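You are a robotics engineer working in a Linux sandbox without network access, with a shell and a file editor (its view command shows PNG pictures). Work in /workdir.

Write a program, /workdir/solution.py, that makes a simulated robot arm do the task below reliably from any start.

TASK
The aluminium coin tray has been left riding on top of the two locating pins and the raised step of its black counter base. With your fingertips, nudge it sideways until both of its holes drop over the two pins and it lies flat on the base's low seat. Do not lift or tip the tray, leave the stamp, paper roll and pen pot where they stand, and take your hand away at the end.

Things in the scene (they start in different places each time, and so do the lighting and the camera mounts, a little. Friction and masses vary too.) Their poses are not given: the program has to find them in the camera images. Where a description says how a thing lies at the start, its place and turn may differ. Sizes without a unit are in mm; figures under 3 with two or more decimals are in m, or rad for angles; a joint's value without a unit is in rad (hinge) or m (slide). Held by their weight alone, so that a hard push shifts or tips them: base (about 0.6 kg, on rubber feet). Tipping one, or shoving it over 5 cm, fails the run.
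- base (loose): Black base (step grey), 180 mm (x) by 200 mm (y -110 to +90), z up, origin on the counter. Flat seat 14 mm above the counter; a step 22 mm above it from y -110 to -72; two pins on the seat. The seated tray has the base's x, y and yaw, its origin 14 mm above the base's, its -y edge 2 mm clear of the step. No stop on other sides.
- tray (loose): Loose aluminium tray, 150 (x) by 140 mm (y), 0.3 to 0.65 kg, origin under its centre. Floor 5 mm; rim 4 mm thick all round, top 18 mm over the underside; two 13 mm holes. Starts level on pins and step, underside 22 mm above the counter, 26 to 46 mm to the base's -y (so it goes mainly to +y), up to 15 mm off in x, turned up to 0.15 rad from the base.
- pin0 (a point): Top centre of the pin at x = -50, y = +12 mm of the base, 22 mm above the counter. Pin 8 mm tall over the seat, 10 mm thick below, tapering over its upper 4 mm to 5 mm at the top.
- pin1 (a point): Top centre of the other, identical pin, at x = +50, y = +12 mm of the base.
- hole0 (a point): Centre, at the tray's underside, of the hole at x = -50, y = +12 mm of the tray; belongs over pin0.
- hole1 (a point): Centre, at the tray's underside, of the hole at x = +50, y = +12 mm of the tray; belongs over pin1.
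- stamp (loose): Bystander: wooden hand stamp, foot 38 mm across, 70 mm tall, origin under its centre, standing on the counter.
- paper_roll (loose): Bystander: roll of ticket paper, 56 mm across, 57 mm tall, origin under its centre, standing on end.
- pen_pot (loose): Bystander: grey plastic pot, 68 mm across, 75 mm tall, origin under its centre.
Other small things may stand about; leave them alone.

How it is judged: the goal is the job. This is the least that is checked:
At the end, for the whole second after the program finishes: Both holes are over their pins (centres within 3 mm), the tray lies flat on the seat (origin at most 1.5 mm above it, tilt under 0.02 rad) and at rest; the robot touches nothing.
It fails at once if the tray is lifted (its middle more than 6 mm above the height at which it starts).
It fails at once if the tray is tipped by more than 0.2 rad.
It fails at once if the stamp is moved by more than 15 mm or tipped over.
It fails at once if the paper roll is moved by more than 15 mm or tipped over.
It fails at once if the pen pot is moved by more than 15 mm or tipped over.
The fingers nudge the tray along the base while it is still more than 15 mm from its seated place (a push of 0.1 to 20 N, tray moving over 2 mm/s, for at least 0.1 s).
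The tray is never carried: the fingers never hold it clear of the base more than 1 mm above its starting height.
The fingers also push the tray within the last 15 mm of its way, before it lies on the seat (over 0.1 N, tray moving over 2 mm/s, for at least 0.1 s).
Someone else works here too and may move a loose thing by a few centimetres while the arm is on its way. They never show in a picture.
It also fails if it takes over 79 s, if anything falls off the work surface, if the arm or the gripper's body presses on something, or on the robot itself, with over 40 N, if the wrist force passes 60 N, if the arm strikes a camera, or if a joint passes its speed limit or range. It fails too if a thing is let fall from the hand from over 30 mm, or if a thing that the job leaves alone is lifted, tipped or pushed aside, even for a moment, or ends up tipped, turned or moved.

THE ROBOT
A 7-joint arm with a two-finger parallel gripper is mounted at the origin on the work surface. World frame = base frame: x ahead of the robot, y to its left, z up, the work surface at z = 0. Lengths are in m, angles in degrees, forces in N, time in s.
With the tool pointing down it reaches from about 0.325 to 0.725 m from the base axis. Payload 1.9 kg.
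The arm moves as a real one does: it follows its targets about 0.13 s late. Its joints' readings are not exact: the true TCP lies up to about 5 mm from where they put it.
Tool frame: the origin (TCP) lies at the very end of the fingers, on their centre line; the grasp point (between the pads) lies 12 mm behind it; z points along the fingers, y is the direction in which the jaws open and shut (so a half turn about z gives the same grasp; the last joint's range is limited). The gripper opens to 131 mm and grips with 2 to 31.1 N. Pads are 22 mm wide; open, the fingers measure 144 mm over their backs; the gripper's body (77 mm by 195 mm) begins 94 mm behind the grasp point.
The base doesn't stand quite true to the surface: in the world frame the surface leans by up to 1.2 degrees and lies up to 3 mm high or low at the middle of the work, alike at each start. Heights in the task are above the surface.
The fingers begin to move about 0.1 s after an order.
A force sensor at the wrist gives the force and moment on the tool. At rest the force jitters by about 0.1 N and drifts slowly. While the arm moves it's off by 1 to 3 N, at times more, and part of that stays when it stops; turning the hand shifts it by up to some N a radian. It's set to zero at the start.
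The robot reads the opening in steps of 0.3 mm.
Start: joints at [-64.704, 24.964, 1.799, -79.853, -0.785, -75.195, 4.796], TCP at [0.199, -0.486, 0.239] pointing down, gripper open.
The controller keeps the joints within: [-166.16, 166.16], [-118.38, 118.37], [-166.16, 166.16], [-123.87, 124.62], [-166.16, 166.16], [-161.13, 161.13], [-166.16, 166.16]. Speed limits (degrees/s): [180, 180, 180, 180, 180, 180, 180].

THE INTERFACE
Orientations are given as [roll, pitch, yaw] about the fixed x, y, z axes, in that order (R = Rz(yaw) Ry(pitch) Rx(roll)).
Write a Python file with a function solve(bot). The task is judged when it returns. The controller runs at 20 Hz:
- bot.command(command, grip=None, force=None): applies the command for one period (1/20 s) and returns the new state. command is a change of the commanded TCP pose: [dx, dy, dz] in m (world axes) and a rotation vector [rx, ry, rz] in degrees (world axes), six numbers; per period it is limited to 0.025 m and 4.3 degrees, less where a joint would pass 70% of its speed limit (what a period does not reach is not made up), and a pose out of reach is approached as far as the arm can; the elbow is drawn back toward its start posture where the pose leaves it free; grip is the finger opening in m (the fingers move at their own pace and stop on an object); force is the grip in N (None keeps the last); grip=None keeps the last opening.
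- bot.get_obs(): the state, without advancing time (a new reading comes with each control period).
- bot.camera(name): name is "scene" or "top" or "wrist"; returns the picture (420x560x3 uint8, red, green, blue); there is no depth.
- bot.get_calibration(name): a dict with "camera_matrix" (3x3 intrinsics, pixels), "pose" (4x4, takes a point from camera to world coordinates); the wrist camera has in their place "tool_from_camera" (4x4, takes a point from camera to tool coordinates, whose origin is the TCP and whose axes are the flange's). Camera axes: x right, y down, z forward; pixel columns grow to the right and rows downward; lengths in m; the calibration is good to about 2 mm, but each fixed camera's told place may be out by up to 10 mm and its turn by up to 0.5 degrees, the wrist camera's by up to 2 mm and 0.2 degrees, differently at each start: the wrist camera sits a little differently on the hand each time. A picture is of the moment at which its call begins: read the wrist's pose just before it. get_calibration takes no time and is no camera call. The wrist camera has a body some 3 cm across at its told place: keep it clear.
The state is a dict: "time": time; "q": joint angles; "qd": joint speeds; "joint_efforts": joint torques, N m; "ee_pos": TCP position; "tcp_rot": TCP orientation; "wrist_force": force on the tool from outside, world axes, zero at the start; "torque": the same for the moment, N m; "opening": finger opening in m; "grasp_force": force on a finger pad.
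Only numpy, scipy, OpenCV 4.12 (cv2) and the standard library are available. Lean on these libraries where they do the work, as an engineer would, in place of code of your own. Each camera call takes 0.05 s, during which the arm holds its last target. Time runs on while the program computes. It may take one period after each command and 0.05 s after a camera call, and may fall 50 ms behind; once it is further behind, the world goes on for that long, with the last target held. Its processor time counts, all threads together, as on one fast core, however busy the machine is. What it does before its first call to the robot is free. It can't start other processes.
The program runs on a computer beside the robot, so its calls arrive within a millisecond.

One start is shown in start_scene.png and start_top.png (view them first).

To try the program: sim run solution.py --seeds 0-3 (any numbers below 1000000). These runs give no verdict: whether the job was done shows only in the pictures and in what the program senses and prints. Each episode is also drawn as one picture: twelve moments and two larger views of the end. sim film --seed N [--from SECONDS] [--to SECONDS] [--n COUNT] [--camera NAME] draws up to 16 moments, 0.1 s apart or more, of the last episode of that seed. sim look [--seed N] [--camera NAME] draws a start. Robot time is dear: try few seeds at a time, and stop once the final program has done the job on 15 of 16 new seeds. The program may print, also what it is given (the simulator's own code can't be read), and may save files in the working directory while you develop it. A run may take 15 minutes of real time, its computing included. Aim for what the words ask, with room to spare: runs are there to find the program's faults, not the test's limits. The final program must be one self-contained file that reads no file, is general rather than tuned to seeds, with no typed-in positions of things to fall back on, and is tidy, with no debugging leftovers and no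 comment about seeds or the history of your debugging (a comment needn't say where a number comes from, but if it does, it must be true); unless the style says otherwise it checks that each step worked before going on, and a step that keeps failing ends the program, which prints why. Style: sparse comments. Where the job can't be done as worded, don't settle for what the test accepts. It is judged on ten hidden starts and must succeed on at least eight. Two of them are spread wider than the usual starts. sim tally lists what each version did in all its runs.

View /workdir/start_scene.png

View /workdir/start_top.png

```bash
cd /workdir; ls -la; sim --help; sim run --help; sim look --help; sim film --help; nproc
```

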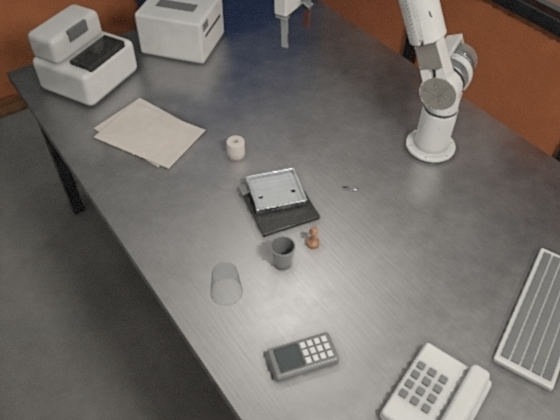

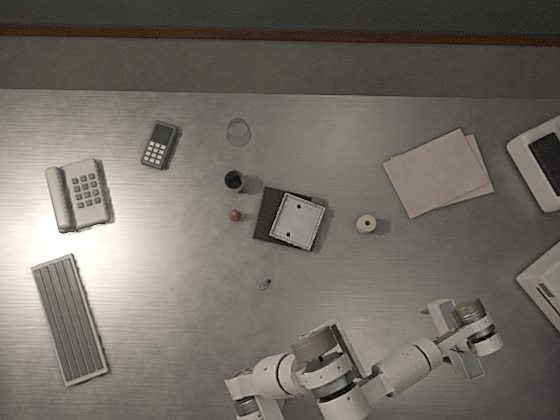

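```text
total 628
drwxr-xr-x  3 agent agent   4096 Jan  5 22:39 .
drwxr-xr-x 23 root  root    4096 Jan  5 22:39 ..
drwxr-xr-x  2 agent agent   4096 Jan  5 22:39 pics
-rw-r--r--  1 agent agent 299098 Jan  1  1970 start_scene.png
-rw-r--r--  1 agent agent 323599 Jan  1  1970 start_top.png
usage: sim [-h] {run,look,film,tally} ...

positional arguments:
  {run,look,film,tally}

options:
  -h, --help            show this help message and exit
usage: sim run [-h] [--seeds SEEDS] [--film] program

positional arguments:
  program

options:
  -h, --help     show this help message and exit
  --seeds SEEDS
  --film
usage: sim look [-h] [--seed SEED] [--camera CAMERA]

options:
  -h, --help       show this help message and exit
  --seed SEED
  --camera CAMERA
usage: sim film [-h] [--seed SEED] [--from START] [--to STOP] [--n N]
                [--camera CAMERA]

options:
  -h, --help       show this help message and exit
  --seed SEED
  --from START
  --to STOP
  --n N
  --camera CAMERA
4
```

```bash
cd /workdir; for s in 1 2 3 4 5 6; do sim look --seed $s --camera top; done; sim look --seed 1 --camera wrist; ls pics; sim tally; python3 -c "import cv2,scipy,matplotlib;print(cv2.__version__)"
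```

```text
picture: /workdir/pics/look_1.png
picture: /workdir/pics/look_2.png
picture: /workdir/pics/look_3.png
picture: /workdir/pics/look_4.png
picture: /workdir/pics/look_5.png
picture: /workdir/pics/look_6.png
picture: /workdir/pics/look_7.png
look_1.png
look_2.png
look_3.png
look_4.png
look_5.png
look_6.png
look_7.png
no runs yet
Traceback (most recent call last):
  File "<string>", line 1, in <module>
    import cv2,scipy,matplotlib;print(cv2.__version__)
    ^^^^^^^^^^^^^^^^^^^^^^^^^^^
ModuleNotFoundError: No module named 'matplotlib'
```

```bash
cd /workdir; python3 -c "
import cv2,numpy as np
im=[cv2.imread(f'pics/look_{i}.png') for i in range(1,8)]
print([i.shape for i in im])
cv2.imwrite('m.png',np.vstack([np.hstack(im[:3]),np.hstack(im[3:6])]))"
```

View /workdir/m.png

View /workdir/pics/look_7.png

```text
[(420, 560, 3), (420, 560, 3), (420, 560, 3), (420, 560, 3), (420, 560, 3), (420, 560, 3), (420, 560, 3)]
```

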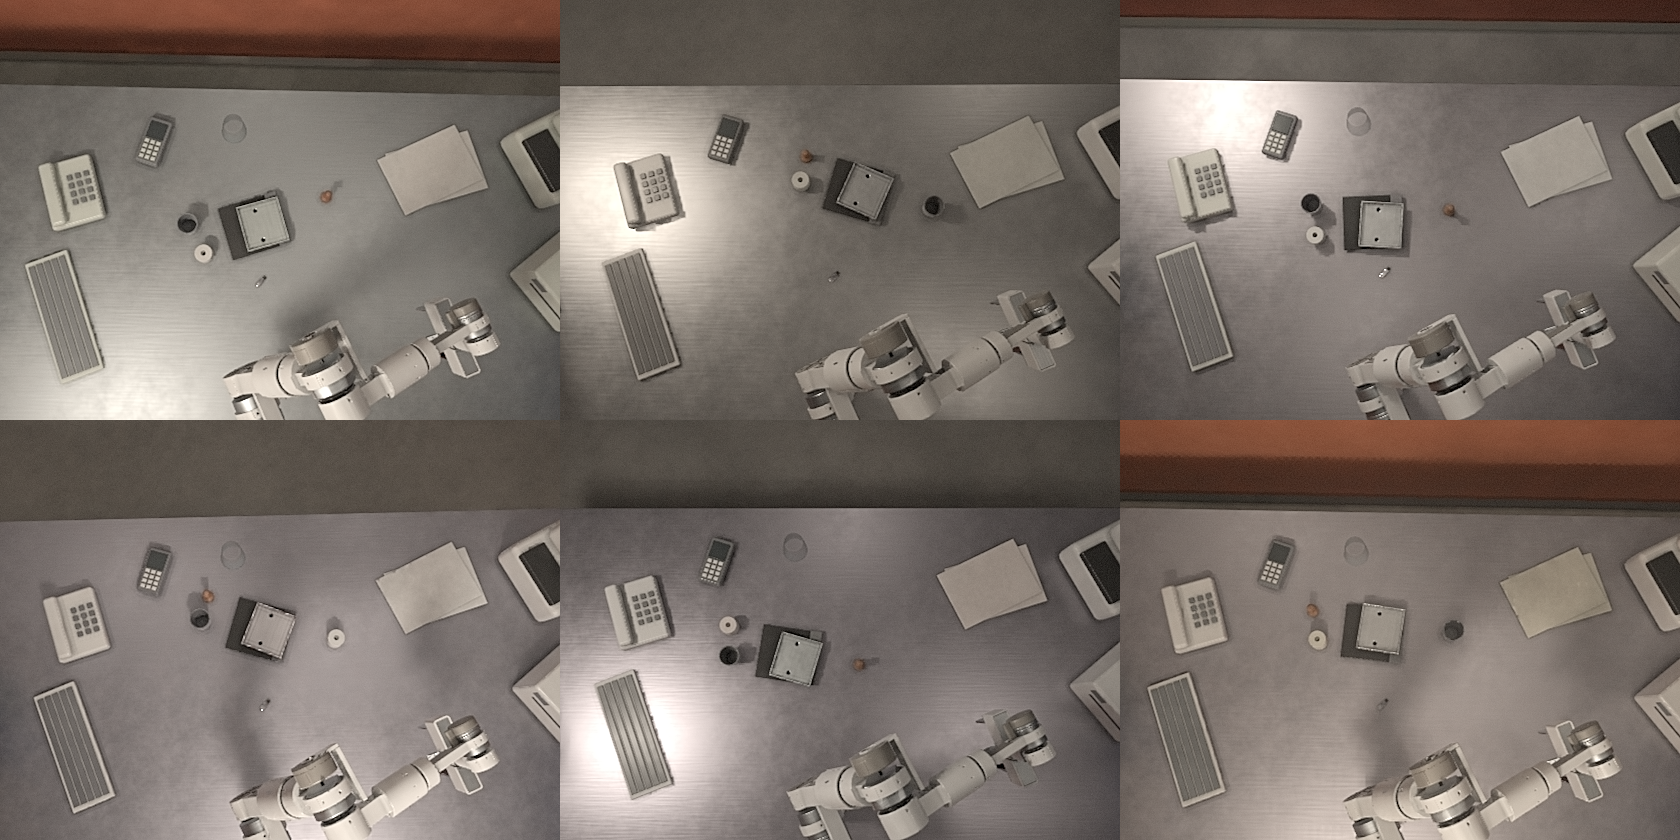

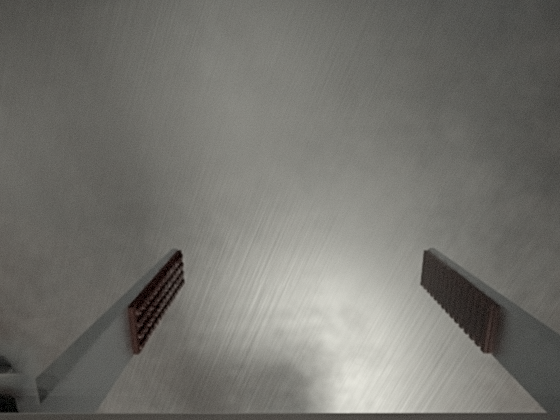

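```bash
cd /workdir; mkdir -p d; cat > e0.py <<'E'
import numpy as np, pickle
np.set_printoptions(precision=4,suppress=True)
def solve(bot):
    print(bot.get_obs())
    D={}
    for n in ("scene","top","wrist"):
        c=bot.get_calibration(n); print(n,{k:np.array(v) for k,v in c.items()}); D[n]=(bot.camera(n),c)
    pickle.dump(D,open('d/e0.pkl','wb'))
E
sim run e0.py --seeds 1; ls d; sim tally
```

```text
seed 1: ran (1.45 s)
  peaks (forces smoothed over 0.04 s; joint_speed as a share of its limit): {'wrist_N': 0.12, 'joint_speed': 0.0}
  printed:
    {'time': 0.0, 'q': array([-64.7135,  25.4933,   1.8677, -79.8625,  -0.6799, -75.197 ,
             4.7952]), 'qd': array([-0.1099, -0.2393,  0.0418,  0.2812, -0.0518,  0.198 ,  0.0434]), 'joint_efforts': array([  0.185 , -24.5789,  -1.4522,   9.6994,  -0.5986,   0.0087,
             0.0419]), 'ee_pos': array([ 0.2003, -0.4848,  0.2335]), 'tcp_rot': array([-179.8975,    0.5501,  -67.6416]), 'wrist_force': array([0., 0., 0.]), 'torque': array([ 0.0038, -0.0086,  0.0026]), 'grasp_force': 0.0, 'opening': 0.131246}
    scene {'camera_matrix': array([[567.6357,   0.    , 280.9756],
           [  0.    , 567.6357, 207.8344],
           [  0.    ,   0.    ,   1.    ]]), 'pose': array([[-0.7927,  0.4626, -0.397 ,  1.2208],
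           [ 0.6093,  0.5832, -0.5371,  0.844 ],
           [-0.0169, -0.6677, -0.7442,  1.2285],
           [ 0.    ,  0.    ,  0.    ,  1.    ]])}
    top {'camera_matrix': array([[522.261 ,   0.    , 270.0259],
           [  0.    , 522.261 , 210.8293],
           [  0.    ,   0.    ,   1.    ]]), 'pose': array([[ 0.0144, -0.9888,  0.1485,  0.3049],
           [-0.9996, -0.0181, -0.0232,  0.02  ],
           [ 0.0257, -0.1481, -0.9886,  1.7236],
           [ 0.    ,  0.    ,  0.    ,  1.    ]])}
    wrist {'camera_matrix': array([[341.8634,   0.    , 280.3101],
           [  0.    , 341.8634, 217.2952],
           [  0.    ,   0.    ,   1.    ]]), 'tool_from_camera': array([[-0.0004, -0.9706, -0.2408,  0.0718],
           [ 1.    , -0.0003, -0.0006, -0.0131],
           [ 0.0005, -0.2408,  0.9706, -0.1776],
           [ 0.    ,  0.    ,  0.    ,  1.    ]])}
1 run
e0.pkl
version 1, e0.py: 1 runs, on seeds 1; peak wrist force 0 N, highest fall 0 mm, largest shift of a thing to be left alone 0 mm
The program as it stands hasn't run.
```

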